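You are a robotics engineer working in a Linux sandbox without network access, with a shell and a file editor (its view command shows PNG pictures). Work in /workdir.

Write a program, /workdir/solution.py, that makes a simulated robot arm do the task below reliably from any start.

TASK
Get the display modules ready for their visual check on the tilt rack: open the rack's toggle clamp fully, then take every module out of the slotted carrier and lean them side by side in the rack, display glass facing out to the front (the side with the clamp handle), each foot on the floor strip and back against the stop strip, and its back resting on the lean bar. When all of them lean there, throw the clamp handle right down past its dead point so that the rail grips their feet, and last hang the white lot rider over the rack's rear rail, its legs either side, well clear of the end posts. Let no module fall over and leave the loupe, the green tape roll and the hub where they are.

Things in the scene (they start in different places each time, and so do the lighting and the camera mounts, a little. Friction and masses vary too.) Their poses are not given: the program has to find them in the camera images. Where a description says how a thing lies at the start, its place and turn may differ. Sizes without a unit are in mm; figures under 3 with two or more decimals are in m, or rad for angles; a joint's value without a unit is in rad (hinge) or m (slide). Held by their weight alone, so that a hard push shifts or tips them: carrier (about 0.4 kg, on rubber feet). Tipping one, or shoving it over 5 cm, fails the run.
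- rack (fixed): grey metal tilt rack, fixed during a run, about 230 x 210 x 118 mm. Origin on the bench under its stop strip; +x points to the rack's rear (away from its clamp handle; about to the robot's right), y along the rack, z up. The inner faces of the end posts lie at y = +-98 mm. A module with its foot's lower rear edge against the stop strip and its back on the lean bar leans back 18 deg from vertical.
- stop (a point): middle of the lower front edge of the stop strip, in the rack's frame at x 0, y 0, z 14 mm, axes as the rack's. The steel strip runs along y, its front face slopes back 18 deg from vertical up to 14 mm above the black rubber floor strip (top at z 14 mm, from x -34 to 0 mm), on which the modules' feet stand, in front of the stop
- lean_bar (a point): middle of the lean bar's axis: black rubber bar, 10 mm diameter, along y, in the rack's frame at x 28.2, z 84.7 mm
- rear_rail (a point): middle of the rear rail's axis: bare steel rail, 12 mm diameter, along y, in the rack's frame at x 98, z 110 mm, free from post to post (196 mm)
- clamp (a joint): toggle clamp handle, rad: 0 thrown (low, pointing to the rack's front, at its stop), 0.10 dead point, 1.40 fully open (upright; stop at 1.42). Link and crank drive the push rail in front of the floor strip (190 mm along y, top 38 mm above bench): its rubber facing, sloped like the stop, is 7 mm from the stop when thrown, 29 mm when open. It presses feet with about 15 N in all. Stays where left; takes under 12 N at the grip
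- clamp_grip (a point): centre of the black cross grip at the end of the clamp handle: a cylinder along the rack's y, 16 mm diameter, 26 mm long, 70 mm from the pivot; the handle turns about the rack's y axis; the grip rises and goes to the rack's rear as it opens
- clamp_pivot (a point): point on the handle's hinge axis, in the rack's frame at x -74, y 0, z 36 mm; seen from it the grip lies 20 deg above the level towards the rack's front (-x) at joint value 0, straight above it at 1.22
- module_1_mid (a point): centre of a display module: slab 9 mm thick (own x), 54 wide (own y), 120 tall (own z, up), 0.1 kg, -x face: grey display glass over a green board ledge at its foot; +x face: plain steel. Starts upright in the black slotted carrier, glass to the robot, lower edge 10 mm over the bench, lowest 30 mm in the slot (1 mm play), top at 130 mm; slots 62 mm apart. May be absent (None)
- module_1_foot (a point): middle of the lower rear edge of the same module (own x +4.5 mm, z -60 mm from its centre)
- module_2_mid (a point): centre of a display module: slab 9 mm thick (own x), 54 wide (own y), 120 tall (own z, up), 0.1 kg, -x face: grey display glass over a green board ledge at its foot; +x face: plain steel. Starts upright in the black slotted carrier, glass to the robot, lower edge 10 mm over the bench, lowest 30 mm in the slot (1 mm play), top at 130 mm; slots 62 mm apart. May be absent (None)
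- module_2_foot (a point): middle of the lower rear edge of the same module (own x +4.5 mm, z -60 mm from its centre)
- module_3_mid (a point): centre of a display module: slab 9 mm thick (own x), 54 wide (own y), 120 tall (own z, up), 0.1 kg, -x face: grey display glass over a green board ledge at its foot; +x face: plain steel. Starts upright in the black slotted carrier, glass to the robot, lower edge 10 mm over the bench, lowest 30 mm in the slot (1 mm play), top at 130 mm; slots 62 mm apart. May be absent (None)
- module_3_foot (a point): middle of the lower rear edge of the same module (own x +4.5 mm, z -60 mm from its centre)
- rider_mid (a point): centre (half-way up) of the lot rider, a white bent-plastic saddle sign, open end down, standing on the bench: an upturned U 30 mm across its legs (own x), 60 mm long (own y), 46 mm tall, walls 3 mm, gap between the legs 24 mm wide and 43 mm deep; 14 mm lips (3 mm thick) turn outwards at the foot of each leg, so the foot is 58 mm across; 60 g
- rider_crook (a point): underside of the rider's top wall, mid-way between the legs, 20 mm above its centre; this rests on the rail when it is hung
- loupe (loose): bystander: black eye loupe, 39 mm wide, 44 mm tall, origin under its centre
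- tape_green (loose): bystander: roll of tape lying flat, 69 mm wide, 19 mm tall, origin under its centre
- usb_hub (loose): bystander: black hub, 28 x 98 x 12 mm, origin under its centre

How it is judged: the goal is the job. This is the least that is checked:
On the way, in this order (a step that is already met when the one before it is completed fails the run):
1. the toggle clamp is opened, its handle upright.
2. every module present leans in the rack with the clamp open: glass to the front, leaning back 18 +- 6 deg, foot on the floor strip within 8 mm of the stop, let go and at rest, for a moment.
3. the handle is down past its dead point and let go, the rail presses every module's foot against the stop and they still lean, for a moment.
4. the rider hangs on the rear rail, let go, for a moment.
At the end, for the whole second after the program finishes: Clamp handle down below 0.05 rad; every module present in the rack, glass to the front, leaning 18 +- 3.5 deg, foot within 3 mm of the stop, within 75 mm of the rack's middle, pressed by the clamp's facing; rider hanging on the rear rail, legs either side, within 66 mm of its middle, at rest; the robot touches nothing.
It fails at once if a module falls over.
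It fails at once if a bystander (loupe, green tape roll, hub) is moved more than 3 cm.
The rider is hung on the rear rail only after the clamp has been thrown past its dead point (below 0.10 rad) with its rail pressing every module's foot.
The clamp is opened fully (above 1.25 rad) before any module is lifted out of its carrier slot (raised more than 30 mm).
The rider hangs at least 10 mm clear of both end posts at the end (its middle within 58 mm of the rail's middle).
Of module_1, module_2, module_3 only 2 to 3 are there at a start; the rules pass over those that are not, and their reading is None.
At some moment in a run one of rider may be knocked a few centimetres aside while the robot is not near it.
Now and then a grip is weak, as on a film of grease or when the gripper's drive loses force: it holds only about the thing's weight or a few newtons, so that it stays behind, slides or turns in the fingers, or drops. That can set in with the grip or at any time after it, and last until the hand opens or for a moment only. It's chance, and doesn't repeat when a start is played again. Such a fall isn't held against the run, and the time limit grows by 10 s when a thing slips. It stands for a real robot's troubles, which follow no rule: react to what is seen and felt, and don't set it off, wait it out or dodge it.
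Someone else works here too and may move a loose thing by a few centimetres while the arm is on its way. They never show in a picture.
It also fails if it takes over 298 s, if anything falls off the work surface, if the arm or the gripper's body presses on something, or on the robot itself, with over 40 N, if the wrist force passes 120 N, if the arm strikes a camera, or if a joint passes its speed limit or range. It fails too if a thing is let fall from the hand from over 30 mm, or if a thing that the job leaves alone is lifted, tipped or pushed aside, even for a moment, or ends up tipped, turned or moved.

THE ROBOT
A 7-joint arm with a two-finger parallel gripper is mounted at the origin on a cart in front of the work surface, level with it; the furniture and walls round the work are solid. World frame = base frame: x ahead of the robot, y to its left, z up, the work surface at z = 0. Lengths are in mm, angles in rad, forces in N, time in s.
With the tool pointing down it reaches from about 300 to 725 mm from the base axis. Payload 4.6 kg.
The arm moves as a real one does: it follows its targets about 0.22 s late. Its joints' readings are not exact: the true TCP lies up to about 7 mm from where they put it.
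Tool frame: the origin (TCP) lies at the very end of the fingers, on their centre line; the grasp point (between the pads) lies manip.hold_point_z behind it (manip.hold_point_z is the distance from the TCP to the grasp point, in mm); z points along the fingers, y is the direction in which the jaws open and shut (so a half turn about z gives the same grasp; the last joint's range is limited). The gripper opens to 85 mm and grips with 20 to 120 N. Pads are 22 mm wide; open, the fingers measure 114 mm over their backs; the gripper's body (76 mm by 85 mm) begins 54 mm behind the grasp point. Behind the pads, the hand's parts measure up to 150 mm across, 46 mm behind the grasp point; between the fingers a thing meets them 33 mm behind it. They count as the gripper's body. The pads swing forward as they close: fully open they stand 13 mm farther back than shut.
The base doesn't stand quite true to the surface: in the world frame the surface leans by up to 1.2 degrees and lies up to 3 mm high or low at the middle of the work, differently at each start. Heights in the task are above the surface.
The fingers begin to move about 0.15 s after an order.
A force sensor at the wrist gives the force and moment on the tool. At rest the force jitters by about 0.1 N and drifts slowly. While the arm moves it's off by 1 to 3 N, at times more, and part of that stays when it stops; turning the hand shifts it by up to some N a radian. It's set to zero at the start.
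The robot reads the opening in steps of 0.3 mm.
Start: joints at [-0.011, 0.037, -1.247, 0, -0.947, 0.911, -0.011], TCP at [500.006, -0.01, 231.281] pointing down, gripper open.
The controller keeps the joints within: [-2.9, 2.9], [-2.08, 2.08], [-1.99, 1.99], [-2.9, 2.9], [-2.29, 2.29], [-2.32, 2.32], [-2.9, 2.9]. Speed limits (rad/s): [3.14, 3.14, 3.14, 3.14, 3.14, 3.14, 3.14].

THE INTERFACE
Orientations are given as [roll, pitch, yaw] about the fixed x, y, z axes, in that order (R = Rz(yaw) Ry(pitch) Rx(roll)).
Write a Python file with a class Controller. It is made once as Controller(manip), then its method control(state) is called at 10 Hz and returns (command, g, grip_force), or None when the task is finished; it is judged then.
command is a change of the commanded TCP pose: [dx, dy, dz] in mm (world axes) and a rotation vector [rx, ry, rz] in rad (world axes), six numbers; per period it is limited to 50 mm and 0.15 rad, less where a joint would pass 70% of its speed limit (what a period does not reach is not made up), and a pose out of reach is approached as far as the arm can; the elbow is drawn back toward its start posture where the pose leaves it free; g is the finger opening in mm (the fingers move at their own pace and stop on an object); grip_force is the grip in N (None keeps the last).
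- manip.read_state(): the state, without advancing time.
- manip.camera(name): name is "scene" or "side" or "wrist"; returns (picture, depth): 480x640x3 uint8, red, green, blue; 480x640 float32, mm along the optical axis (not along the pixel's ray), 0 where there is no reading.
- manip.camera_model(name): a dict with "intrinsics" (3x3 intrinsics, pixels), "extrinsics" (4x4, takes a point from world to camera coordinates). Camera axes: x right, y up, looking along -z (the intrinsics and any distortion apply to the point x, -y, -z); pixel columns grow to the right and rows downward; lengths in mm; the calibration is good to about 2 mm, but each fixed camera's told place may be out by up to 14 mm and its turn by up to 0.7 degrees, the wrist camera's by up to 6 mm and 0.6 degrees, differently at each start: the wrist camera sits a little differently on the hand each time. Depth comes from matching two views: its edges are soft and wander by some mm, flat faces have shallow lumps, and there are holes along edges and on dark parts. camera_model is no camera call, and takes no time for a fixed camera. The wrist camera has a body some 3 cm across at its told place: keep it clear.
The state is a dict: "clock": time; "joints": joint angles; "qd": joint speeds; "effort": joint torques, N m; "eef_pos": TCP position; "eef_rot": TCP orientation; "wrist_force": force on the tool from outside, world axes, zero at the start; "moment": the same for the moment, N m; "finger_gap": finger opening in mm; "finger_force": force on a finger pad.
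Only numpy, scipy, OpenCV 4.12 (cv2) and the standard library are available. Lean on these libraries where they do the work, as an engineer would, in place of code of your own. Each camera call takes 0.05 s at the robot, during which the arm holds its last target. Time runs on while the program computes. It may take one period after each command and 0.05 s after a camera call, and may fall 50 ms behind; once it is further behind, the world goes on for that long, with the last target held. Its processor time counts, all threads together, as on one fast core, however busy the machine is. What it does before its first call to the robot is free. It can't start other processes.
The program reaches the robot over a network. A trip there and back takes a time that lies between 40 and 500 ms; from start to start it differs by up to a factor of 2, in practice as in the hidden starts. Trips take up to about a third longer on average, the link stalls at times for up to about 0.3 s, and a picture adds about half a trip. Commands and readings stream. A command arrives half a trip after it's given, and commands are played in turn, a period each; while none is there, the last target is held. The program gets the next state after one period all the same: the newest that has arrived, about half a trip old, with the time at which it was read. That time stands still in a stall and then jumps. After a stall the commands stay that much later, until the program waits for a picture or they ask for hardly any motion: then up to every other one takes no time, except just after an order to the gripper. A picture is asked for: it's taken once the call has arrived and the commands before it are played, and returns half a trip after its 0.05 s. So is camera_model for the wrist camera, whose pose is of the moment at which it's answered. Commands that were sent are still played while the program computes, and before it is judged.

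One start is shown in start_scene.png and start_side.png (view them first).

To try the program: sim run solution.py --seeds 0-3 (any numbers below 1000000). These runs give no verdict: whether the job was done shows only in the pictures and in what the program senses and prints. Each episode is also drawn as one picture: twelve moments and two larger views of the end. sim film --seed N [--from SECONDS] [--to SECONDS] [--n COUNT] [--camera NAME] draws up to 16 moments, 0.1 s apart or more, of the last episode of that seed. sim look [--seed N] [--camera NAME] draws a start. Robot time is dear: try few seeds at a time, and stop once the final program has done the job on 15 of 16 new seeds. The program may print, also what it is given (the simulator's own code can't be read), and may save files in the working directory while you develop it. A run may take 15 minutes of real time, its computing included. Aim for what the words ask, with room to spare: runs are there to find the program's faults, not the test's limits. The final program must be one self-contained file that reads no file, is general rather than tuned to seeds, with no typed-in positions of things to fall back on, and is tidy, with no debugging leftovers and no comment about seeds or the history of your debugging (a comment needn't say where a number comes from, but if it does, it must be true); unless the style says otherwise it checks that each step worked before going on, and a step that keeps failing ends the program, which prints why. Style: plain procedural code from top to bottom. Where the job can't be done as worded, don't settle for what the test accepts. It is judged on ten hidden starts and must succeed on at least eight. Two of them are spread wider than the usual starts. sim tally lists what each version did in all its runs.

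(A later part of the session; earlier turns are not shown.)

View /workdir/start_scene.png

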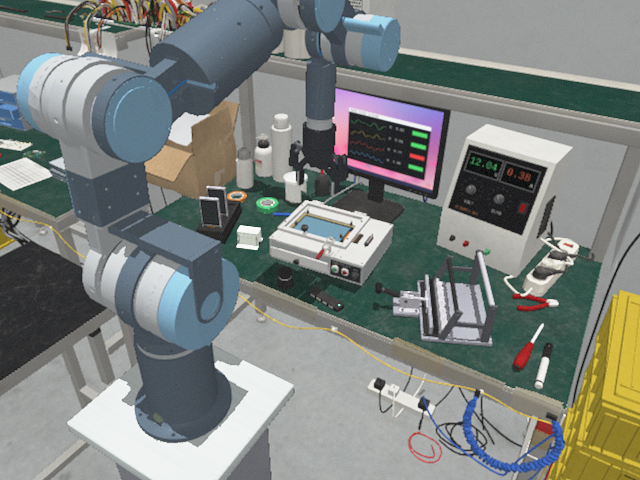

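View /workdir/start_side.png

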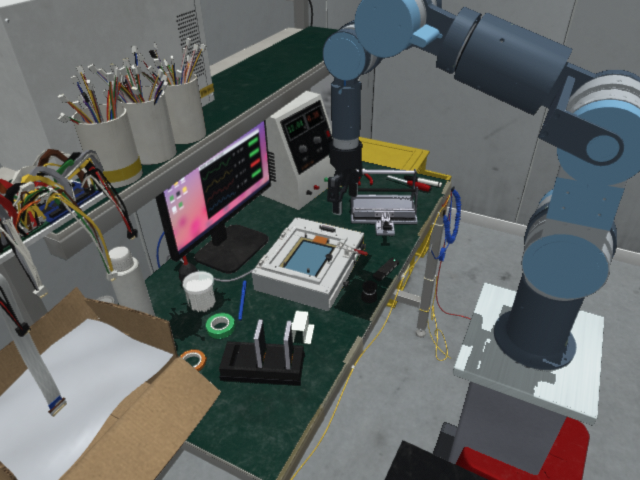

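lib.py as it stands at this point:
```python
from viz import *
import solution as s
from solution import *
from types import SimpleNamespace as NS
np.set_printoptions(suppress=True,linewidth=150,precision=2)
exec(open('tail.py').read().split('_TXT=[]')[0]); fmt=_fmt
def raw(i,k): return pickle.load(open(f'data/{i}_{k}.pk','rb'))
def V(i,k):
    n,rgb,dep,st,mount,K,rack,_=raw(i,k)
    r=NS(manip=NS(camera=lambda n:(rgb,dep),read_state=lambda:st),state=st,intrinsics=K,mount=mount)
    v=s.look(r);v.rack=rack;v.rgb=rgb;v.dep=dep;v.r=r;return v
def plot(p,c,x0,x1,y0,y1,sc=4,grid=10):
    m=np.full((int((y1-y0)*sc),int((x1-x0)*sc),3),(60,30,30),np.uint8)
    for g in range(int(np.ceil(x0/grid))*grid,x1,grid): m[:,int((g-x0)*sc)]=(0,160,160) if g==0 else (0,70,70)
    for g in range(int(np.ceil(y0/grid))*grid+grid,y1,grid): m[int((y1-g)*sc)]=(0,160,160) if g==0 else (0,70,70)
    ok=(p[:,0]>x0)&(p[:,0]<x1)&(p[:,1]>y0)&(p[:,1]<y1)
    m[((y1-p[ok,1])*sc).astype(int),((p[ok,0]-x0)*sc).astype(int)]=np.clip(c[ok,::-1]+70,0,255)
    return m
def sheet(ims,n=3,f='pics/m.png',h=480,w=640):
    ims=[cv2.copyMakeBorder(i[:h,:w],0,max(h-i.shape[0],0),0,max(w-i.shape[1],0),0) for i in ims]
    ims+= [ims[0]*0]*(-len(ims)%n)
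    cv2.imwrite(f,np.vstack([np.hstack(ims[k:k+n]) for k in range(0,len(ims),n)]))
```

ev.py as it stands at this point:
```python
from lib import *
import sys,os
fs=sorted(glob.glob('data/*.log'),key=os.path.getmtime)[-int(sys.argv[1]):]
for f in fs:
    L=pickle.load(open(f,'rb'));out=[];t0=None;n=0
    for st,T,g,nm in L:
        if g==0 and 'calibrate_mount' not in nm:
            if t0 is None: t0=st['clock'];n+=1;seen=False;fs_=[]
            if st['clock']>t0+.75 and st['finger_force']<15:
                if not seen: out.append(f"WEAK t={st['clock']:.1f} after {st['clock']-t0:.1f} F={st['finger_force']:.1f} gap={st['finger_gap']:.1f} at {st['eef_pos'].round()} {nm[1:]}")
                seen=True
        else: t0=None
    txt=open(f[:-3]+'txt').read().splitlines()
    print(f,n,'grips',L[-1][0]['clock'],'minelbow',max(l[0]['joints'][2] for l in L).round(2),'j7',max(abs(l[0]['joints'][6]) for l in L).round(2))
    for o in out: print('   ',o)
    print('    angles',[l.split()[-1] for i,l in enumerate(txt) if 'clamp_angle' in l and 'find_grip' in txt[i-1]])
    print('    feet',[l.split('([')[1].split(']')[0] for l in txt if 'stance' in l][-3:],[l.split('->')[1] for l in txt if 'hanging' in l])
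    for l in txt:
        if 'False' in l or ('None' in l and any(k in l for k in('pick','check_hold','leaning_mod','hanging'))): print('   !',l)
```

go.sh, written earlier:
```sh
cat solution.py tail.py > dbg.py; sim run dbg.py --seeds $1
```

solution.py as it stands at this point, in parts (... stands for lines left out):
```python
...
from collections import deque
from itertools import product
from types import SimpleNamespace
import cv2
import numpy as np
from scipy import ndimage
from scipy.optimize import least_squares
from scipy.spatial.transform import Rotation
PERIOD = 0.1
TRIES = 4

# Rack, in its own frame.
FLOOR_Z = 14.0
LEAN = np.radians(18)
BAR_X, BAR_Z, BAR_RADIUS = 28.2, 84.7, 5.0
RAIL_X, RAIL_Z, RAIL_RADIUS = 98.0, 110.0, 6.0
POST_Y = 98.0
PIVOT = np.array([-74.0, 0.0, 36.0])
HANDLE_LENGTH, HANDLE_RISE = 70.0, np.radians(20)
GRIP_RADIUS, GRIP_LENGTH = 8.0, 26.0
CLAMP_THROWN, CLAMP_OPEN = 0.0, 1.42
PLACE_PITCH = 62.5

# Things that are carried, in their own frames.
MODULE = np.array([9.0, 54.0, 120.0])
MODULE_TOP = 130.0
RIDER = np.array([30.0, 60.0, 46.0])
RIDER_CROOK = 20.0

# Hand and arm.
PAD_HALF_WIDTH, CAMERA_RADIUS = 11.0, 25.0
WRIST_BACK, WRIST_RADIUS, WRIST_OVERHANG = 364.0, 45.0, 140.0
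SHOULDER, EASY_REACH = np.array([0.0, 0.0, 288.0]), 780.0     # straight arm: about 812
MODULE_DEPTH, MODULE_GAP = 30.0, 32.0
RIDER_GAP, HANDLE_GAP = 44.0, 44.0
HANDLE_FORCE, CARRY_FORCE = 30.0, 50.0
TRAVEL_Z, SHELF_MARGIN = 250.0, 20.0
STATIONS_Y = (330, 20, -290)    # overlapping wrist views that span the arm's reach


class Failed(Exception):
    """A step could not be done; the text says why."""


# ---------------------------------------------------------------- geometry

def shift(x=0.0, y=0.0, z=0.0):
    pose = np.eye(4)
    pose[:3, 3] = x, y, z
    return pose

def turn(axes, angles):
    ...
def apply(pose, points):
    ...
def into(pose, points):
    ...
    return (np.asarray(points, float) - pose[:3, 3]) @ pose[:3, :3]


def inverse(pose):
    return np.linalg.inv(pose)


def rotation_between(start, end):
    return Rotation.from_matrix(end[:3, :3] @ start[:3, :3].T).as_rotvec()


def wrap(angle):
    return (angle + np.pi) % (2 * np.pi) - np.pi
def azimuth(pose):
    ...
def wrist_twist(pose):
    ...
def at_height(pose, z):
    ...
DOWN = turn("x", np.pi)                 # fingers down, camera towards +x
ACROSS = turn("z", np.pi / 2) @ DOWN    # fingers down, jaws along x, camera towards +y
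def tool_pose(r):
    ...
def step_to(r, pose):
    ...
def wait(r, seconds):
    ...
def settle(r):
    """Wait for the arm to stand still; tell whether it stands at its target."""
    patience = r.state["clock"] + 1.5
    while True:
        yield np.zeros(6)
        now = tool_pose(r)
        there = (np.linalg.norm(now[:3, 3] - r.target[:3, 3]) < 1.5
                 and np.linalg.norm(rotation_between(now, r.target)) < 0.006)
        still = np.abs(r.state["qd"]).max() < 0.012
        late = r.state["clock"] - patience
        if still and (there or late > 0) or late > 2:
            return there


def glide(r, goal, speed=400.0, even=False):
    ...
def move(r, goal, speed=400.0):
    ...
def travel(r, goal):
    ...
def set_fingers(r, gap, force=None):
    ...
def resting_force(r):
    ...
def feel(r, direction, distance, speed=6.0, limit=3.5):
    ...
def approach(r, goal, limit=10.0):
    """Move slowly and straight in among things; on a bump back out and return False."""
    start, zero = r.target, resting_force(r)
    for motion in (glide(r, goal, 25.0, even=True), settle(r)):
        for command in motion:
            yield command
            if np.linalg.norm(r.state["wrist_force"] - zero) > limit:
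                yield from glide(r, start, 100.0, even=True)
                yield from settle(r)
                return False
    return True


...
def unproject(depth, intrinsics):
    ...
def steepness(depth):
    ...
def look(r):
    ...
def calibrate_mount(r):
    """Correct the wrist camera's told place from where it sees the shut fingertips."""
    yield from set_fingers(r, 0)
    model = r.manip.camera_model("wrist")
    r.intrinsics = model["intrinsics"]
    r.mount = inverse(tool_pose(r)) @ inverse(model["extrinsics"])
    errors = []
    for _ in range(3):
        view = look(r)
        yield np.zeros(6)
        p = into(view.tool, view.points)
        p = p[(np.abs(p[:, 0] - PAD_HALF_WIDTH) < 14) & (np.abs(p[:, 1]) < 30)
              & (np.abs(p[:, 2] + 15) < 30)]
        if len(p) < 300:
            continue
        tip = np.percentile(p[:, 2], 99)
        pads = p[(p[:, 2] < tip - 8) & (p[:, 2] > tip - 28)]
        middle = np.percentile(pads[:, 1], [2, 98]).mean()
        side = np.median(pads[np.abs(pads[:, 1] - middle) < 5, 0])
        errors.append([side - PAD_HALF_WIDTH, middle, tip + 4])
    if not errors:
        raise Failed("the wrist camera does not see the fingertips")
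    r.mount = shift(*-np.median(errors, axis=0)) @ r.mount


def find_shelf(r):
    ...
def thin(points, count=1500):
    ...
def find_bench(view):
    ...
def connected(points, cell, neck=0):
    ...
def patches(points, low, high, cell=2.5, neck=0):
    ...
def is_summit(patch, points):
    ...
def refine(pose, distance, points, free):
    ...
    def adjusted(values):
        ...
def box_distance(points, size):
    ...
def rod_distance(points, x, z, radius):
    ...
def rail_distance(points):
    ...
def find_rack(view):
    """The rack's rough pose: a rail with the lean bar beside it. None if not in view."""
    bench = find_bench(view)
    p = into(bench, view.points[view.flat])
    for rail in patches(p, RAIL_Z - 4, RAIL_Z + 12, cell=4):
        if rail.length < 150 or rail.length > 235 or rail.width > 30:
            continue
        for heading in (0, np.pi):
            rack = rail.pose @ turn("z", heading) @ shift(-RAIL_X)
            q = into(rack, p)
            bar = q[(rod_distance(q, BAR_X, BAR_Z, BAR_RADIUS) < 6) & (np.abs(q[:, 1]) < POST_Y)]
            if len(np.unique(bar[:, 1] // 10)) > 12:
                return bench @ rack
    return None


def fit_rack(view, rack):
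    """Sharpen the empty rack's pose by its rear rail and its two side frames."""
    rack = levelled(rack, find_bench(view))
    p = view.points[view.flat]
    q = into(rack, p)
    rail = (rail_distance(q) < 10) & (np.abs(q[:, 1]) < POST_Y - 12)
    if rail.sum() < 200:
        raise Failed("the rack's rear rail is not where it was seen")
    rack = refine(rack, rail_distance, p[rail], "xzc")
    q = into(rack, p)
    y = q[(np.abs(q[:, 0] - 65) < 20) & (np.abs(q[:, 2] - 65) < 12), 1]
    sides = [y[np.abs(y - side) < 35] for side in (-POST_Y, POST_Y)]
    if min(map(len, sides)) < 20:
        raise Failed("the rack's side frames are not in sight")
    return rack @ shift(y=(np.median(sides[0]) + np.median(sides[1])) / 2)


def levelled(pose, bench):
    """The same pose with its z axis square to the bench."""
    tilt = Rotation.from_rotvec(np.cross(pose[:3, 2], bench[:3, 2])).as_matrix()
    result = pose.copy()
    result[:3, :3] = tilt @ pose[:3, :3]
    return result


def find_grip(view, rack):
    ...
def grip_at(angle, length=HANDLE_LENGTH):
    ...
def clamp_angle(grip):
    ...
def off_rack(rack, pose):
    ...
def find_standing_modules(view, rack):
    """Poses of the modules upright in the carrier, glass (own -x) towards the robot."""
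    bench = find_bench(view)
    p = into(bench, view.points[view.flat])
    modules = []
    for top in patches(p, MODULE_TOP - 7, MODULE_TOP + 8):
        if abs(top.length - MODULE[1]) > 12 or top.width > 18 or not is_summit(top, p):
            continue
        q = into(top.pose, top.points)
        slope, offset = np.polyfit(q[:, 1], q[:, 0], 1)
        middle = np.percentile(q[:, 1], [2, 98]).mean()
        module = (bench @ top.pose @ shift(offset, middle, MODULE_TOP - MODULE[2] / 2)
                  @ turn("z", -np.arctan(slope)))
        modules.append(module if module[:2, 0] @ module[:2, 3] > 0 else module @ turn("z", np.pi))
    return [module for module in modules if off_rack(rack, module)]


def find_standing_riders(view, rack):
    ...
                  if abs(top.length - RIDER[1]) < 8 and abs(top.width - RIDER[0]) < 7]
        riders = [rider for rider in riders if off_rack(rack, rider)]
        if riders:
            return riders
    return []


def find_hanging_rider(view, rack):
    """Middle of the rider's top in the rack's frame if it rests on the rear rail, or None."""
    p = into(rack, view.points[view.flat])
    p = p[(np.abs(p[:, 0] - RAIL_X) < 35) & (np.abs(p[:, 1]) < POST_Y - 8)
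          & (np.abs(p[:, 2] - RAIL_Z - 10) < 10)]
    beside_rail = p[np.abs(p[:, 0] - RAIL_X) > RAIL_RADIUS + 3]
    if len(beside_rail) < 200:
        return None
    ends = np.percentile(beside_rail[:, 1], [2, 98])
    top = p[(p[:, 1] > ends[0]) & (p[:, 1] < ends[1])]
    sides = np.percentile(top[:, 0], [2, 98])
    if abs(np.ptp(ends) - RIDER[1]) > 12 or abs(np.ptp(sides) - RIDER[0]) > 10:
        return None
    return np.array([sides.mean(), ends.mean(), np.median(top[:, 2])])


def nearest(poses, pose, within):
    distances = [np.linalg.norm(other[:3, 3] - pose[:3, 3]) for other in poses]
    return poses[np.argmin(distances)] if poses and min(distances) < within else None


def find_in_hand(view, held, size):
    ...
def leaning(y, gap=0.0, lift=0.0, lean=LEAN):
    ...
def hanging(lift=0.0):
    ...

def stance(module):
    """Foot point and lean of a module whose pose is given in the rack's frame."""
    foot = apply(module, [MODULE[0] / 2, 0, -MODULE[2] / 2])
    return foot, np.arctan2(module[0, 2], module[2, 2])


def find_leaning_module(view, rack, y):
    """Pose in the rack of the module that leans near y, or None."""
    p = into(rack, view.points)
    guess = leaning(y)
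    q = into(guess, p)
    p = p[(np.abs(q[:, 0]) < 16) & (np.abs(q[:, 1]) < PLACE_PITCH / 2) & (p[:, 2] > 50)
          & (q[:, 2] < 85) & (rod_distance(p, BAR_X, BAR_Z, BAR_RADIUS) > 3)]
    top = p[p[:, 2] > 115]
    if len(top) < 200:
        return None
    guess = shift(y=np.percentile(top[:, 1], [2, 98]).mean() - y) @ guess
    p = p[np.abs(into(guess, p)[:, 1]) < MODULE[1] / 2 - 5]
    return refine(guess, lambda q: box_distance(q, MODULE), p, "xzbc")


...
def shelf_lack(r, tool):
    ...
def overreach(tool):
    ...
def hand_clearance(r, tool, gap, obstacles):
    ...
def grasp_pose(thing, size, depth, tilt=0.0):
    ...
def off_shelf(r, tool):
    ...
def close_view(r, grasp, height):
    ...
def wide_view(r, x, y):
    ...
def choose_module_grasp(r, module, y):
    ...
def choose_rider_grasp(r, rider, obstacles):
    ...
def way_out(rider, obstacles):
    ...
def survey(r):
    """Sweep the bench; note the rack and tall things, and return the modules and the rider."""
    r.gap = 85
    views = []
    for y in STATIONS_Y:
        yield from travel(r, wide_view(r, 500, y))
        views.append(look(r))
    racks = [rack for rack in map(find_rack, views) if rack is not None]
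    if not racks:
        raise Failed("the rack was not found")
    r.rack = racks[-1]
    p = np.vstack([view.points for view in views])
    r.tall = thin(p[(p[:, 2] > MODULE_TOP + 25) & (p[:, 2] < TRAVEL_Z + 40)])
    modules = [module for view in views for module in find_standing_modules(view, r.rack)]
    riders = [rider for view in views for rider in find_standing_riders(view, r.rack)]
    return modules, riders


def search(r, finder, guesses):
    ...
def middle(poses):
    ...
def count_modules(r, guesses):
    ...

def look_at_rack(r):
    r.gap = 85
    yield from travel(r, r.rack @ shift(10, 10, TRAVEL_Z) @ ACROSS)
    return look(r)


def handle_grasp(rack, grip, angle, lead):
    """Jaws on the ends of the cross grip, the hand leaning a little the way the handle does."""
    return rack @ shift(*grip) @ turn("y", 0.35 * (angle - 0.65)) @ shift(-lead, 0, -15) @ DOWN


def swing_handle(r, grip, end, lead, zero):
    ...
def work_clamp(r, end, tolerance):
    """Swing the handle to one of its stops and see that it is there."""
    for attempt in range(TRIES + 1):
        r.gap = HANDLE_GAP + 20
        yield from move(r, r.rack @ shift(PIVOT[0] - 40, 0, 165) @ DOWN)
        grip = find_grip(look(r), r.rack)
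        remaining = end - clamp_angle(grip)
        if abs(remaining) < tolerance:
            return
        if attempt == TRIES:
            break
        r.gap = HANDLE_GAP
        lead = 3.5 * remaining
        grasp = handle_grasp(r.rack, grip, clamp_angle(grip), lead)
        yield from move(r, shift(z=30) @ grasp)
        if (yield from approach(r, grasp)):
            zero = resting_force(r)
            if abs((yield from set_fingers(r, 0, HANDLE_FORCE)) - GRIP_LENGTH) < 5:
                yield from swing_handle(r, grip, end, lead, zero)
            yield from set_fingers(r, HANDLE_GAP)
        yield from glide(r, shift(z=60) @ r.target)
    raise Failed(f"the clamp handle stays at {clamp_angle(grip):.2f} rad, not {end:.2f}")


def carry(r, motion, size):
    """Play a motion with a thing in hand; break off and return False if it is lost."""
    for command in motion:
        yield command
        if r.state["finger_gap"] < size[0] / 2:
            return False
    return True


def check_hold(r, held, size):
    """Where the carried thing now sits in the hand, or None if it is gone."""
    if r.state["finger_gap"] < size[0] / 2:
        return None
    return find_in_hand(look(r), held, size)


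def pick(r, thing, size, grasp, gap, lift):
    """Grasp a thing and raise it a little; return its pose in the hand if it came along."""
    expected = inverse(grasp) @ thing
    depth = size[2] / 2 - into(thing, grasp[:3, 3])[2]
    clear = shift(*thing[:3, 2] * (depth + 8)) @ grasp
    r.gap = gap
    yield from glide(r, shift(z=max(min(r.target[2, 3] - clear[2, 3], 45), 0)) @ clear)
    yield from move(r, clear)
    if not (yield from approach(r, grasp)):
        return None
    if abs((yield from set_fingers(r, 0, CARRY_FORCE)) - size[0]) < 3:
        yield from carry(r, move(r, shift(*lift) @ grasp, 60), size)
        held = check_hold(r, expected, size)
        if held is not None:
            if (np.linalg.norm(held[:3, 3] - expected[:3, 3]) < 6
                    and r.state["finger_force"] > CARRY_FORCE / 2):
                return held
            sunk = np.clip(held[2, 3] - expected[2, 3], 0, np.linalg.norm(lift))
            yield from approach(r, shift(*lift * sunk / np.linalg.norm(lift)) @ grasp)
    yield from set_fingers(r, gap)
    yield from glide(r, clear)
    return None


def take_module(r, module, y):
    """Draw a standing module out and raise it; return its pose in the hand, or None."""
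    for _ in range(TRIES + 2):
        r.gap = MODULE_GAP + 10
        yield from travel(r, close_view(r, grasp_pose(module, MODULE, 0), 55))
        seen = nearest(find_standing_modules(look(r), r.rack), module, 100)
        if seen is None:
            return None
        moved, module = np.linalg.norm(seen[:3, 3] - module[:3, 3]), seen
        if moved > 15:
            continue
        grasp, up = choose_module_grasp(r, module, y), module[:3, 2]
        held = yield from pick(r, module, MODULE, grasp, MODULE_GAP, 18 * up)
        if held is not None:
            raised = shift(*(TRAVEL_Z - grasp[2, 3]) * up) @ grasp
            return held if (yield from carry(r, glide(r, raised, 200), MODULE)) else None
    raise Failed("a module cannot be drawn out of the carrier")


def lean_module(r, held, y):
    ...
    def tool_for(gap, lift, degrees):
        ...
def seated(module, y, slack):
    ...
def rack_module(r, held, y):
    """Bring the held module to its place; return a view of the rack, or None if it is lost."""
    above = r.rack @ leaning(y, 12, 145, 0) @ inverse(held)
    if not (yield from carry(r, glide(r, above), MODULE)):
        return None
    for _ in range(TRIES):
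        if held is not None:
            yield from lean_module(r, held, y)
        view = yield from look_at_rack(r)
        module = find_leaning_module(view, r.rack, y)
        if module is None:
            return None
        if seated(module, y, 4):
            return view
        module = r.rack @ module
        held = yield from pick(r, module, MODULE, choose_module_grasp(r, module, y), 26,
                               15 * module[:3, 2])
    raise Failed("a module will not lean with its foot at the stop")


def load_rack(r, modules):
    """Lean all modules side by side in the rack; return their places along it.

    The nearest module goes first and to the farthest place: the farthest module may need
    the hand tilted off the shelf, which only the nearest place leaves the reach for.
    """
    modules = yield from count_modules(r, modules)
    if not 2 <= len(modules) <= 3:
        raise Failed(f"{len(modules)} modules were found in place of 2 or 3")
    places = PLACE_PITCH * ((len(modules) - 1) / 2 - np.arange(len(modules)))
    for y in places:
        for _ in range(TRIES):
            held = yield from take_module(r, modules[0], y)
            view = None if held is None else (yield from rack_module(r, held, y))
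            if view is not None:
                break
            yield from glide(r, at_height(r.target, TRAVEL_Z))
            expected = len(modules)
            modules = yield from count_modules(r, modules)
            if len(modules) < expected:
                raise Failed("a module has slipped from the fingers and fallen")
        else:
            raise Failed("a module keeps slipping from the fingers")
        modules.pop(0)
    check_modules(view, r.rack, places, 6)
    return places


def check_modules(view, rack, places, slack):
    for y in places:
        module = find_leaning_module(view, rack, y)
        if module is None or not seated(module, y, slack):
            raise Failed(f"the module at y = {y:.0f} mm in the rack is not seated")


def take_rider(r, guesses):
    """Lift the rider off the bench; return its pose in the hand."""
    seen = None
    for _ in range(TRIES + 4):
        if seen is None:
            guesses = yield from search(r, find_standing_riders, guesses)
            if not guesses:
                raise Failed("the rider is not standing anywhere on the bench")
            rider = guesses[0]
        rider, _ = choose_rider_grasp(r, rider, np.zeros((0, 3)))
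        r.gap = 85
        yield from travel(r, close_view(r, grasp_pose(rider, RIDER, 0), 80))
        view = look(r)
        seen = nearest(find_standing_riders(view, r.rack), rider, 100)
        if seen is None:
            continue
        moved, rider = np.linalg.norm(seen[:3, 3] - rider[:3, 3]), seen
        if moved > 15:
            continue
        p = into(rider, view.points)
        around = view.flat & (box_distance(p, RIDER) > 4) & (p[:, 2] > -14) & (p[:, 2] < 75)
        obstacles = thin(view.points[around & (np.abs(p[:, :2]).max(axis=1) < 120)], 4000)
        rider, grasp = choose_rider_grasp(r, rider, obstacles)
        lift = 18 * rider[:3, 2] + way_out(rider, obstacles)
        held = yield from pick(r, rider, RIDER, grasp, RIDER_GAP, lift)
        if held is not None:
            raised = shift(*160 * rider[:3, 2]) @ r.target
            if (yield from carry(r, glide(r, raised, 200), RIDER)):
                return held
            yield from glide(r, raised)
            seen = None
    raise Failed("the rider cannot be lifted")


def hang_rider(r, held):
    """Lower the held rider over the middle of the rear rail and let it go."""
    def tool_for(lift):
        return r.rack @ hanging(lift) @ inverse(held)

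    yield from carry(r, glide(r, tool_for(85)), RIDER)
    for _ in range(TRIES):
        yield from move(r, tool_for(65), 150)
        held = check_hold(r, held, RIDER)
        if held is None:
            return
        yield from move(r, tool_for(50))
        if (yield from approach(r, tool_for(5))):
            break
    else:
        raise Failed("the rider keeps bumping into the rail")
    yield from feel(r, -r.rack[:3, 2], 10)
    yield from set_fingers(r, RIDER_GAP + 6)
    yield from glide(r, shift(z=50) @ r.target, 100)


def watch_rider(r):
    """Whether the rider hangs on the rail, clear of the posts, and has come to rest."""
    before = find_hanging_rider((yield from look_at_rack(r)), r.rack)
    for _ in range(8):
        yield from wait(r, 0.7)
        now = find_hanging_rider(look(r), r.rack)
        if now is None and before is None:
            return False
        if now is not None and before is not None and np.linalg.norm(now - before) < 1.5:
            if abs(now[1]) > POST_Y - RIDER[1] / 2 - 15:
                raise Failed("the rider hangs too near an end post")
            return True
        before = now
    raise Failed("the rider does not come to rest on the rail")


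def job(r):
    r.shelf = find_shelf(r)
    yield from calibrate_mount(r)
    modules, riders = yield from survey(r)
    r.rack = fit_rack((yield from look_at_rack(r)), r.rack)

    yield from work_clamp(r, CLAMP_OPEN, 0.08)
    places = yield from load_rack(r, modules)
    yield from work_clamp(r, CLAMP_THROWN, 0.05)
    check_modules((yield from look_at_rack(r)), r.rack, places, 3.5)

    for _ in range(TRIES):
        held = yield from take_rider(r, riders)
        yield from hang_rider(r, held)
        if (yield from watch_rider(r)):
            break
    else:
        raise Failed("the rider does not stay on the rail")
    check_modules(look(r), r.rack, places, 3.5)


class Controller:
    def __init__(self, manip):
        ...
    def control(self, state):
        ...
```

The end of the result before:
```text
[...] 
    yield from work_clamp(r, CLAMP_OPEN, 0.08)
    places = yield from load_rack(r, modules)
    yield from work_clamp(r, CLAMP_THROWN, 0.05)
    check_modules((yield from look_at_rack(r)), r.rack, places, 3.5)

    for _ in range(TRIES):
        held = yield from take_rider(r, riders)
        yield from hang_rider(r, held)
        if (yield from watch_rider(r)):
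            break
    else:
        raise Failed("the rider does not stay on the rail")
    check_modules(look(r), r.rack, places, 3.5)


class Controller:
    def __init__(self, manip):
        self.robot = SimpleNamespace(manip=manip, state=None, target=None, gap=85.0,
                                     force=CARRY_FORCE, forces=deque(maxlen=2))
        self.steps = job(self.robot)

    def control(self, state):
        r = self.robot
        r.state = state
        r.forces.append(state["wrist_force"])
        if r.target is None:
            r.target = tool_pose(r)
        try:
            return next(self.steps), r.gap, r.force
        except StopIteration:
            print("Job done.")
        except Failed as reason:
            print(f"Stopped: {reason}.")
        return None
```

```bash
cd /workdir; python3 -c "
from lib import *
for I in ('072809980','072809200','073331693','072053610','070226565'):
    v=V(I,8);K=raw(I,11)[6];q=into(K,v.points[v.flat]);y=q[(abs(q[:,0]-65)<20)&(abs(q[:,2]-65)<12),1];print(np.median(y[y>0]),np.median(y[y<0]),(y>0).sum(),(y<0).sum())
"
python3 - <<'E'
s=open('solution.py').read()
def sub(a,b,new):
    global s
    i=s.index(a);j=s.index(b,i);s=s[:i]+new+s[j:]
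def rep(a,b):
    global s
    assert s.count(a)==1,a
    s=s.replace(a,b)
rep("POST_Y = 98.0\n","POST_Y = 98.0\nBRACE_X, BRACE_Y, BRACE_Z = 65.0, 101.0, 65.0     # top of the side braces\n")
sub("    y = q[(np.abs(q[:, 0] - 65)","def levelled",'''    y = q[(np.abs(q[:, 0] - BRACE_X) < 20) & (np.abs(q[:, 2] - BRACE_Z) < 12), 1]
    offsets = [y[np.abs(y - side) < 50] - side for side in (-BRACE_Y, BRACE_Y)]
    offsets = [np.median(offset) for offset in offsets if len(offset) > 40]
    if not offsets:
        raise Failed("the rack's side braces are not in sight")
    return rack @ shift(y=np.mean(offsets))


''')
rep("its rear rail and its two side frames","its rear rail and its side braces")
rep("if rail.length < 150 or rail.length > 235 or rail.width > 30:","if not 120 < rail.length < 235 or rail.width > 30:")
rep("// 10)) > 12:","// 10)) > 9:")
rep("wide_view(r, 500, y)","wide_view(r, 515, y)")
rep('''def handle_grasp(''','''def measure_rack(r):
    """Fit the rack's pose from above, again if the first view was badly centred."""
    for _ in range(TRIES):
        view = yield from look_at_rack(r)
        guess, r.rack = r.rack, fit_rack(view, r.rack)
        if distance_between(guess, r.rack) < 10:
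            return
    raise Failed("the rack's pose does not settle from one picture to the next")


def handle_grasp(''')
rep("    r.rack = fit_rack((yield from look_at_rack(r)), r.rack)\n","    yield from measure_rack(r)\n")
rep('''def rotation_between(''','''def distance_between(start, end):
    return np.linalg.norm(end[:3, 3] - start[:3, 3])


def rotation_between(''')
rep('''        there = (np.linalg.norm(now[:3, 3] - r.target[:3, 3]) < 1.5''','''        there = (distance_between(now, r.target) < 1.5''')
rep("np.linalg.norm(seen[:3, 3] - module[:3, 3])","distance_between(seen, module)")
rep("np.linalg.norm(seen[:3, 3] - rider[:3, 3])","distance_between(seen, rider)")
rep("np.linalg.norm(other[:3, 3] - pose[:3, 3])","distance_between(other, pose)")
rep('''            if (np.linalg.norm(held[:3, 3] - expected[:3, 3]) < 6
                    and r.state["finger_force"] > CARRY_FORCE / 2):
''','''            if distance_between(held, expected) < 6 and r.state["finger_force"] > CARRY_FORCE / 2:
''')
rep('''    yield from set_fingers(r, gap)
    yield from glide(r, clear)
''','''    note(r, "the grip did not hold; letting go to grip again")
    yield from set_fingers(r, gap)
    yield from glide(r, clear)
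''')
rep('''        if r.state["finger_gap"] < size[0] / 2:
            return False
''','''        if r.state["finger_gap"] < size[0] / 2:
            note(r, "what the hand held has slipped out")
            return False
''')
rep('''> limit:
                yield from glide(r, start''','''> limit:
                note(r, "bumped into something; backing out")
                yield from glide(r, start''')
sub("def check_hold(","def pick(",'''def check_hold(r, held, size):
    """Where the carried thing now sits in the hand, or None if the fingers are empty."""
    for _ in range(3):
        if r.state["finger_gap"] < size[0] / 2:
            return None
        seen = find_in_hand(look(r), held, size)
        if seen is not None:
            if distance_between(seen, held) > 2:
                note(r, f"what the hand holds has shifted by {distance_between(seen, held):.0f} mm")
            return seen
    return held


''')
rep('''# ---------------------------------------------------------------- geometry''','''def note(r, text):
    print(f"{r.state['clock']:5.1f} s: {text}")


# ---------------------------------------------------------------- geometry''')
rep('''        middle = np.percentile(pads[:, 1], [2, 98]).mean()
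        side = np.median(pads[np.abs(pads[:, 1] - middle) < 5, 0])
        errors.append([side - PAD_HALF_WIDTH, middle, tip + 4])
''','''        centre = np.percentile(pads[:, 1], [2, 98]).mean()
        side = np.median(pads[np.abs(pads[:, 1] - centre) < 5, 0])
        errors.append([side - PAD_HALF_WIDTH, centre, tip + TIP_SMEAR])
''')
rep('''        middle = np.percentile(q[:, 1], [2, 98]).mean()
''','''        centre = np.percentile(q[:, 1], [2, 98]).mean()
''')
rep("shift(offset, middle,","shift(offset, centre,")
rep("WRIST_BACK, WRIST_RADIUS, WRIST_OVERHANG =","TIP_SMEAR = 4.0                 # length of fingertip lost in the depth picture's soft edge\nWRIST_BACK, WRIST_RADIUS, WRIST_OVERHANG =")
rep('''        if abs(remaining) < tolerance:
            return
''','''        if abs(remaining) < tolerance:
            note(r, f"clamp handle at {clamp_angle(grip):.2f} rad")
            return
''')
sub("def check_modules(","def take_rider(",'''def check_modules(r, view, places, slack):
    """Stop the job unless a module is seated at every place."""
    findings = []
    for y in places:
        module = find_leaning_module(view, r.rack, y)
        if module is None or not seated(module, y, slack):
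            raise Failed(f"the module at y = {y:.0f} mm in the rack is not seated")
        foot, lean = stance(module)
        findings.append(f"y {foot[1]:.0f} gap {-foot[0]:.1f} lean {np.degrees(lean):.1f}")
    note(r, "modules in the rack (mm, deg): " + "; ".join(findings))


''')
s=s.replace("check_modules(view, r.rack,","check_modules(r, view,").replace("check_modules((yield from look_at_rack(r)), r.rack,","check_modules(r, (yield from look_at_rack(r)),").replace("check_modules(look(r), r.rack,","check_modules(r, look(r),")
rep('''end post")
            return True''','''end post")
            note(r, f"rider at rest on the rail, {abs(now[1]):.0f} mm from its middle")
            return True''')
rep('''    yield from carry(r, glide(r, tool_for(85)), RIDER)
''','''    if not (yield from carry(r, glide(r, tool_for(85)), RIDER)):
        return
''')
rep('''        module = r.rack @ module
        held = yield from pick''','''        note(r, "the module is not seated; taking it up again")
        module = r.rack @ module
        held = yield from pick''')
open('solution.py','w').write(s)
E
cp tail.py tail0.py; cat >> tail.py <<'E'
if 'FAULT' in globals() or DROP==[0]:
    DROP=[];_feel=feel;_nf=[0]
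    def feel(r,d,dist,**k):
        _nf[0]+=1
        if _nf[0] in (2,8):
            yield from move(r,shift(*-d*2)@r.target);return False
        return (yield from _feel(r,d,dist,**k))
    _sw=swing_handle;_ns=[0]
    def swing_handle(r,grip,end,lead,zero):
        _ns[0]+=1
        for i,c in enumerate(_sw(r,grip,end,lead,zero)):
            yield c
            if _ns[0] in (1,3) and i==18: return
E
bash go.sh 4 0; cp tail0.py tail.py; python3 ev.py 1; grep stance $(ls -t data/*.txt|head -1)
```

```text
100.5883328366169 -100.58833283661691 137 181
99.74243596844492 -99.74243596844491 72 223
100.58484040575256 -100.58484040575249 99 201
99.76845969212923 -99.76845969212917 86 230
100.19768544161289 -100.19768544161298 182 190
seed 4: ran (208.04 s, 1.16 s of it while the program computed)
  peaks (forces smoothed over 0.04 s; joint_speed as a share of its limit): {'wrist_N': 40.56, 'joint_speed': 0.56}
  printed:
    id 073837198
     33.6 s: clamp handle at 1.42 rad
     60.6 s: the module is not seated; taking it up again
    135.3 s: the module is not seated; taking it up again
    142.1 s: what the hand holds has shifted by 4 mm
    156.0 s: modules in the rack (mm, deg): y 62 gap 1.7 lean 18.7; y 3 gap 1.9 lean 18.9; y -59 gap 2.5 lean 19.4
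    177.2 s: clamp handle at 0.00 rad
    180.6 s: modules in the rack (mm, deg): y 62 gap 1.6 lean 18.5; y 3 gap 2.0 lean 19.0; y -59 gap 2.0 lean 19.0
    191.9 s: what the hand holds has shifted by 3 mm
    206.4 s: rider at rest on the rail, 3 mm from its middle
    206.6 s: modules in the rack (mm, deg): y 62 gap 1.3 lean 18.2; y 3 gap 1.8 lean 18.9; y -60 gap 1.9 lean 18.9
    Job done.
seed 4 drawn, picture: /workdir/pics/film_24_4.png
1 run
data/073837198.log 10 grips 206.125 minelbow 0.01 j7 1.93
    WEAK t=191.5 after 1.4 F=6.1 gap=29.9 at [545. 202.  32.] ['take_rider', 'pick', 'carry']
    angles ['-0.00', '0.67', '1.42', '1.42', '0.74', '0.00']
    feet ['-1.8  2.7 14.6', ' -1.9 -59.7  14.4', ' -1.9 -59.7  14.4'] [' [ 96.5   2.4 119.2]', ' [ 96.6   2.7 119.1]']
  60.6 stance -> ([-7.7 62.4 14.2], 0.39)
  86.3 stance -> ([-1.6 62.4 14.2], 0.32)
 111.4 stance -> ([-1.7  2.7 14.6], 0.33)
 135.3 stance -> ([ -6.3 -58.9  14.6], 0.38)
 156.0 stance -> ([ -2.5 -58.9  14.7], 0.34)
 156.0 stance -> ([-1.7 62.3 14.6], 0.33)
 156.0 stance -> ([-1.7 62.3 14.6], 0.33)
 156.0 stance -> ([-1.9  2.9 14.7], 0.33)
 156.0 stance -> ([-1.9  2.9 14.7], 0.33)
 156.0 stance -> ([ -2.5 -58.9  14.7], 0.34)
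 156.0 stance -> ([ -2.5 -58.9  14.7], 0.34)
 180.6 stance -> ([-1.6 62.5 14.2], 0.32)
 180.6 stance -> ([-1.6 62.5 14.2], 0.32)
 180.6 stance -> ([-2.   2.8 14.7], 0.33)
 180.6 stance -> ([-2.   2.8 14.7], 0.33)
 180.6 stance -> ([ -2.  -59.1  14.5], 0.33)
 180.6 stance -> ([ -2.  -59.1  14.5], 0.33)
 206.6 stance -> ([-1.3 62.3 14.3], 0.32)
 206.6 stance -> ([-1.3 62.3 14.3], 0.32)
 206.6 stance -> ([-1.8  2.7 14.6], 0.33)
 206.6 stance -> ([-1.8  2.7 14.6], 0.33)
 206.6 stance -> ([ -1.9 -59.7  14.4], 0.33)
 206.6 stance -> ([ -1.9 -59.7  14.4], 0.33)
```

```bash
cd /workdir; python3 -c "
from lib import *
o=[]
for I in ('072809863','073331693','073837198'):
    ls=open(f'data/{I}.txt').read().splitlines();ks=[int(l.split()[2]) for l in ls if ' shot ' in l]
    K=raw(I,ks[-1])[6];vs=[V(I,k) for k in ks[-3:]]
    q=into(K,np.vstack([v.points for v in vs]));c=np.vstack([v.colours for v in vs])
    mod=(abs(abs(q[:,1])-(31 if I!='073837198' else 62))<18)
    v0=V(I,10);q0=into(K,v0.points);m0=abs(abs(q0[:,1])-50)<25
    v1=V(I,8);q1=into(K,v1.points);m1=abs(q1[:,1])<70
    P=np.vstack([q[mod],q1[m1]]);C=np.vstack([c[mod]*0+[0,185,0],v1.colours[m1]*0+[185,0,0]])
    im=plot(P[:,[0,2]],C,-30,50,5,140,7)
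    for off in (0,-9):
        a=apply(leaning(0),[[4.5+off,0,-60],[4.5+off,0,60]]);pt=lambda p:(int((p[0]+30)*7),int((140-p[2])*7));cv2.line(im,pt(a[0]),pt(a[1]),(255,255,255),1)
    cv2.circle(im,pt([28.2,0,84.7]),35,(255,255,255),1);o.append(im)
    m=into(leaning(0),q[mod]);print(I,[np.median(m[(abs(m[:,2]-z)<5)&(abs(m[:,0]+4.5)<6),0]+4.5).round(2) for z in range(-40,51,10)])
sheet(o,h=945,w=560)
"; python3 -c "
from lib import *
L=pickle.load(open('data/073837198.log','rb'))
for l in L[::2]:
    if l[0]['joints'][2]>-.25: print(round(l[0]['clock'],1),l[0]['joints'],l[3][2:])"
```

View /workdir/pics/m.png

```text
072809863 [np.float64(-1.69), np.float64(-1.21), np.float64(-1.24), np.float64(-1.59), np.float64(-1.55), np.float64(-1.34), np.float64(-1.0), np.float64(-0.91), np.float64(-1.08), np.float64(-1.2)]
073331693 [np.float64(-1.18), np.float64(-0.86), np.float64(-0.69), np.float64(-0.69), np.float64(-0.68), np.float64(-0.61), np.float64(-0.52), np.float64(-0.52), np.float64(-0.62), np.float64(-0.69)]
073837198 [np.float64(-1.22), np.float64(-0.89), np.float64(-0.91), np.float64(-1.26), np.float64(-1.15), np.float64(-0.8), np.float64(-0.71), np.float64(-0.84), np.float64(-0.97), np.float64(-0.79)]
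62.2 [-0.67  1.1  -0.17  0.31 -0.3   1.75 -0.82] ['rack_module', 'pick', 'glide', 'step_to']
62.4 [-0.67  1.23 -0.04  0.35 -0.11  1.96 -0.81] ['rack_module', 'pick', 'move', 'glide', 'step_to']
62.6 [-0.67  1.28  0.01  0.37 -0.06  2.02 -0.8 ] ['rack_module', 'pick', 'move', 'glide', 'step_to']
62.8 [-0.68  1.25 -0.03  0.37 -0.18  1.9  -0.81] ['rack_module', 'pick', 'move', 'glide', 'step_to']
63.0 [-0.69  1.19 -0.14  0.36 -0.25  1.79 -0.83] ['rack_module', 'pick', 'move', 'settle']
63.2 [-0.69  1.17 -0.2   0.36 -0.27  1.73 -0.85] ['rack_module', 'pick', 'move', 'settle']
63.4 [-0.69  1.16 -0.21  0.36 -0.27  1.72 -0.85] ['rack_module', 'pick', 'move', 'settle']
63.6 [-0.69  1.16 -0.22  0.36 -0.27  1.72 -0.85] ['rack_module', 'pick', 'move', 'settle']
63.8 [-0.69  1.16 -0.22  0.36 -0.27  1.72 -0.85] ['rack_module', 'pick', 'move', 'settle']
64.0 [-0.69  1.16 -0.22  0.36 -0.27  1.72 -0.85] ['rack_module', 'pick', 'move', 'settle']
64.2 [-0.69  1.16 -0.22  0.36 -0.27  1.72 -0.85] ['rack_module', 'pick', 'move', 'settle']
64.4 [-0.69  1.16 -0.22  0.36 -0.27  1.72 -0.85] ['rack_module', 'pick', 'move', 'settle']
64.6 [-0.69  1.15 -0.22  0.36 -0.27  1.72 -0.85] ['rack_module', 'pick', 'move', 'glide', 'step_to']
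64.8 [-0.69  1.16 -0.22  0.36 -0.27  1.73 -0.85] ['rack_module', 'pick', 'move', 'settle']
65.0 [-0.69  1.19 -0.18  0.36 -0.24  1.76 -0.85] ['rack_module', 'pick', 'move', 'settle']
65.2 [-0.68  1.2  -0.16  0.36 -0.23  1.78 -0.84] ['rack_module', 'pick', 'move', 'settle']
65.4 [-0.68  1.2  -0.16  0.36 -0.22  1.78 -0.84] ['rack_module', 'pick', 'move', 'settle']
65.6 [-0.68  1.2  -0.16  0.36 -0.22  1.78 -0.84] ['rack_module', 'pick', 'approach']
65.8 [-0.68  1.2  -0.16  0.36 -0.22  1.79 -0.84] ['rack_module', 'pick', 'approach']
66.0 [-0.68  1.19 -0.18  0.36 -0.22  1.77 -0.85] ['rack_module', 'pick', 'approach']
66.2 [-0.68  1.17 -0.21  0.35 -0.24  1.74 -0.85] ['rack_module', 'pick', 'approach']
66.4 [-0.68  1.15 -0.24  0.35 -0.26  1.71 -0.86] ['rack_module', 'pick', 'approach']
```

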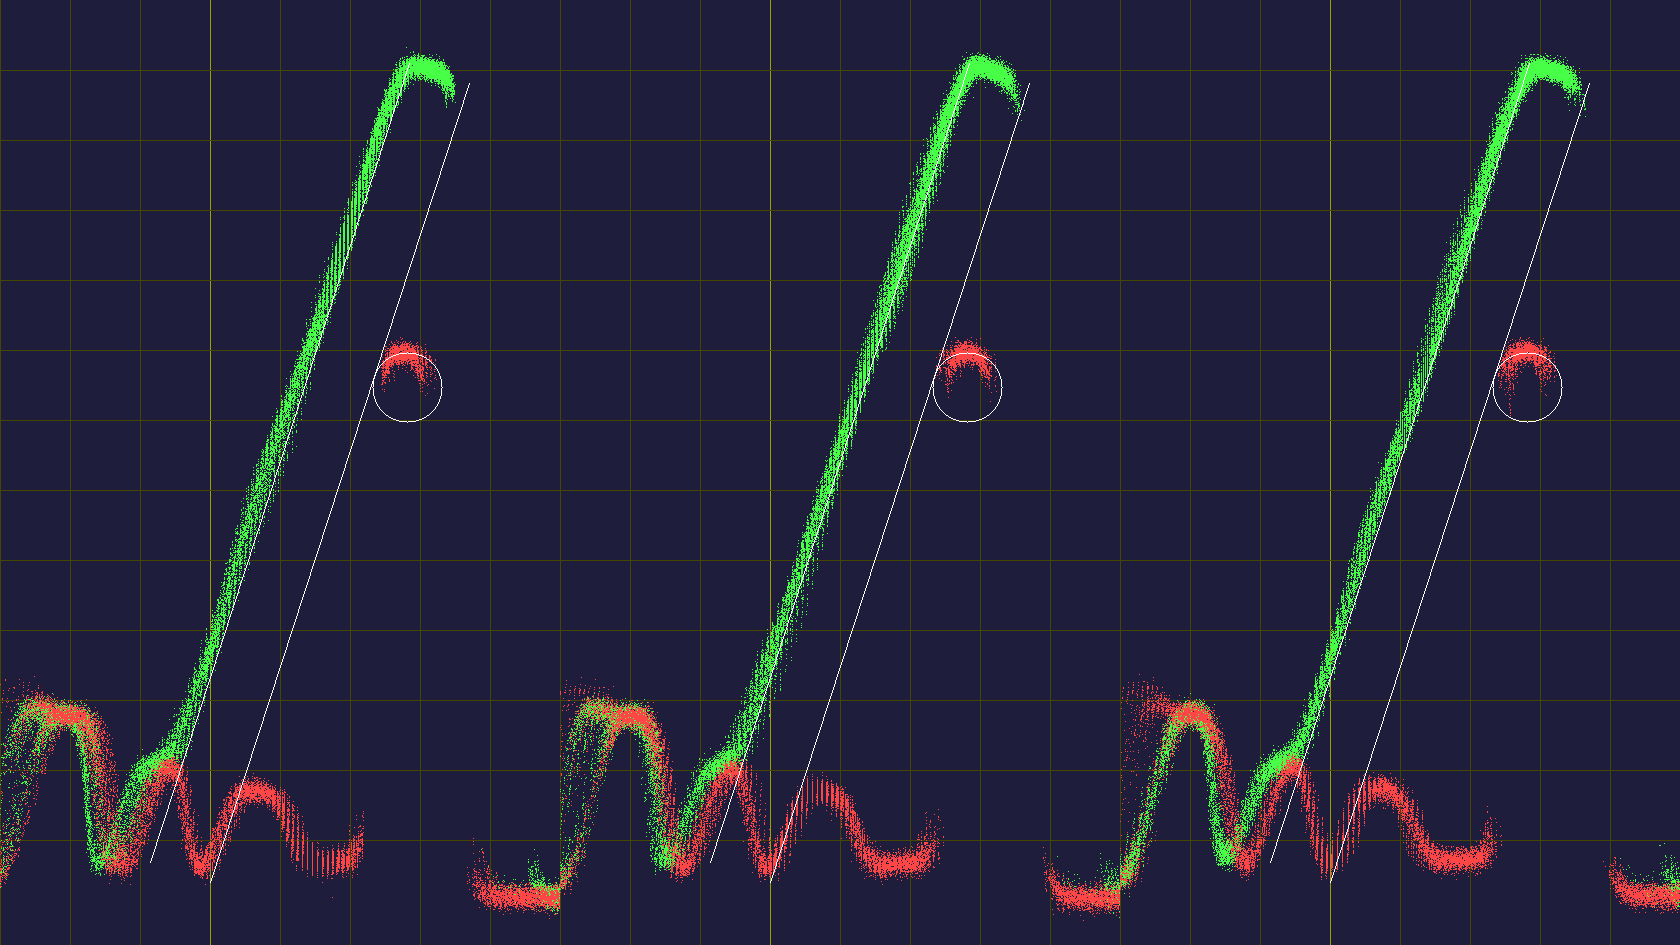

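```bash
cd /workdir; cat > t.py <<'E'
from lib import *
R=[]
for f in sorted(glob.glob('data/07*.txt')):
    I=f[5:-4];ls=open(f).read().splitlines()
    if not any('hanging_rider' in l for l in ls): continue
    k=[int(l.split()[2]) for l in ls if ' shot ' in l][-1];v=V(I,k)
    three=find_leaning_module(v,v.rack,62.5) is not None and abs(find_leaning_module(v,v.rack,62.5)[1,3]-62.5)<6
    for y in ((62.5,0,-62.5) if three else (31,-31)):
        ft,le=stance(find_leaning_module(v,v.rack,y));R.append([ft[0],ft[1]-y,ft[2],np.degrees(le)])
R=np.array(R);print(len(R),R.mean(0),R.std(0),R.min(0),R.max(0))
E
python3 t.py; grep -n -A16 'def find_leaning' solution.py
python3 - <<'E'
s=open('solution.py').read()
def rep(a,b):
    global s
    assert s.count(a)==1,a
    s=s.replace(a,b)
rep("(p[:, 2] > 50)","(p[:, 2] > 42)")
rep('''    yield from glide(r, shift(z=max(min(r.target[2, 3] - clear[2, 3], 45), 0)) @ clear)
''','''    above = shift(z=np.clip(r.target[2, 3] - clear[2, 3], 0, 45)) @ clear
    if not overreach(above):
        yield from glide(r, above)
''')
s=s.replace("places, 3.5)","places, 4)")
open('solution.py','w').write(s)
E
python3 t.py; awk 'length>100' solution.py; sim run solution.py --seeds 100-103
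```

```text
31 [-1.12  2.46 14.27 18.35] [0.62 1.22 0.26 0.36] [-2.32 -0.2  13.77 17.73] [ 0.02  5.07 14.67 18.92]
548:def find_leaning_module(view, rack, y):
549-    """Pose in the rack of the module that leans near y, or None."""
550-    p = into(rack, view.points)
551-    guess = leaning(y)
552-    q = into(guess, p)
553-    p = p[(np.abs(q[:, 0]) < 16) & (np.abs(q[:, 1]) < PLACE_PITCH / 2) & (p[:, 2] > 50)
554-          & (q[:, 2] < 85) & (rod_distance(p, BAR_X, BAR_Z, BAR_RADIUS) > 3)]
555-    top = p[p[:, 2] > 115]
556-    if len(top) < 200:
557-        return None
558-    guess = shift(y=np.percentile(top[:, 1], [2, 98]).mean() - y) @ guess
559-    p = p[np.abs(into(guess, p)[:, 1]) < MODULE[1] / 2 - 5]
560-    return refine(guess, lambda q: box_distance(q, MODULE), p, "xzbc")
561-
562-
563-# ------------------------------------------------------- choosing a grasp
564-
31 [-1.    2.46 14.24 18.27] [0.53 1.22 0.24 0.33] [-2.01 -0.2  13.75 17.67] [ 0.03  5.08 14.64 18.81]
seed 100: ran (129.79 s, 0.65 s of it while the program computed)
  peaks (forces smoothed over 0.04 s; joint_speed as a share of its limit): {'wrist_N': 50.3, 'joint_speed': 0.42}; upsets: ['rider knocked at 17.4 s']
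  printed:
     28.0 s: clamp handle at 1.40 rad
     83.2 s: modules in the rack (mm, deg): y 34 gap 1.2 lean 18.4; y -27 gap 0.2 lean 17.6
     99.2 s: clamp handle at 0.01 rad
    102.5 s: modules in the rack (mm, deg): y 34 gap 0.6 lean 18.2; y -27 gap 0.6 lean 18.1
    128.2 s: rider at rest on the rail, 3 mm from its middle
    128.4 s: modules in the rack (mm, deg): y 34 gap 0.9 lean 18.2; y -27 gap 0.3 lean 17.7
    Job done.
seed 101: ran (133.06 s, 0.61 s of it while the program computed)
  peaks (forces smoothed over 0.04 s; joint_speed as a share of its limit): {'wrist_N': 45.34, 'joint_speed': 0.42}; upsets: ['rider knocked at 29.1 s']
  printed:
     26.7 s: clamp handle at 1.40 rad
     40.0 s: the grip did not hold; letting go to grip again
     88.5 s: modules in the rack (mm, deg): y 32 gap 1.6 lean 19.0; y -30 gap 1.8 lean 18.9
    103.9 s: clamp handle at 0.01 rad
    107.3 s: modules in the rack (mm, deg): y 33 gap 0.8 lean 18.4; y -30 gap 1.4 lean 18.4
    131.6 s: rider at rest on the rail, 4 mm from its middle
    131.7 s: modules in the rack (mm, deg): y 33 gap 1.2 lean 18.6; y -30 gap 0.7 lean 18.1
    Job done.
seed 102: ran (152.83 s, 0.86 s of it while the program computed)
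  peaks (forces smoothed over 0.04 s; joint_speed as a share of its limit): {'wrist_N': 57.62, 'joint_speed': 0.51}; upsets: ['rider was moved 26 mm at 33.1 s', 'rider knocked at 49.6 s']
  printed:
     27.2 s: clamp handle at 1.40 rad
     70.2 s: what the hand holds has shifted by 4 mm
    106.3 s: modules in the rack (mm, deg): y 62 gap 0.6 lean 18.3; y 2 gap 1.7 lean 18.7; y -58 gap 0.9 lean 17.8
    122.0 s: clamp handle at 0.01 rad
    125.3 s: modules in the rack (mm, deg): y 62 gap 0.9 lean 18.6; y 2 gap 1.2 lean 18.6; y -58 gap 1.1 lean 18.1
    136.6 s: what the hand holds has shifted by 2 mm
    151.2 s: rider at rest on the rail, 3 mm from its middle
    151.4 s: modules in the rack (mm, deg): y 62 gap 1.2 lean 18.7; y 2 gap 1.1 lean 18.4; y -59 gap 0.7 lean 17.9
    Job done.
seed 103: ran (123.57 s, 0.62 s of it while the program computed)
  peaks (forces smoothed over 0.04 s; joint_speed as a share of its limit): {'wrist_N': 39.35, 'joint_speed': 0.42}; upsets: ['rider knocked at 31.7 s', 'rider was moved 18 mm at 31.9 s']
  printed:
     27.0 s: clamp handle at 1.40 rad
     78.9 s: modules in the rack (mm, deg): y 34 gap 1.7 lean 18.2; y -28 gap 1.1 lean 17.9
     94.3 s: clamp handle at 0.01 rad
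     97.6 s: modules in the rack (mm, deg): y 34 gap 1.6 lean 18.3; y -28 gap 0.5 lean 17.8
    122.1 s: rider at rest on the rail, 2 mm from its middle
    122.2 s: modules in the rack (mm, deg): y 33 gap 1.6 lean 18.2; y -28 gap 1.5 lean 18.4
    Job done.
seed 100 drawn, picture: /workdir/pics/film_28_100.png
seed 101 drawn, picture: /workdir/pics/film_28_101.png
seed 102 drawn, picture: /workdir/pics/film_28_102.png
seed 103 drawn, picture: /workdir/pics/film_28_103.png
4 run
```

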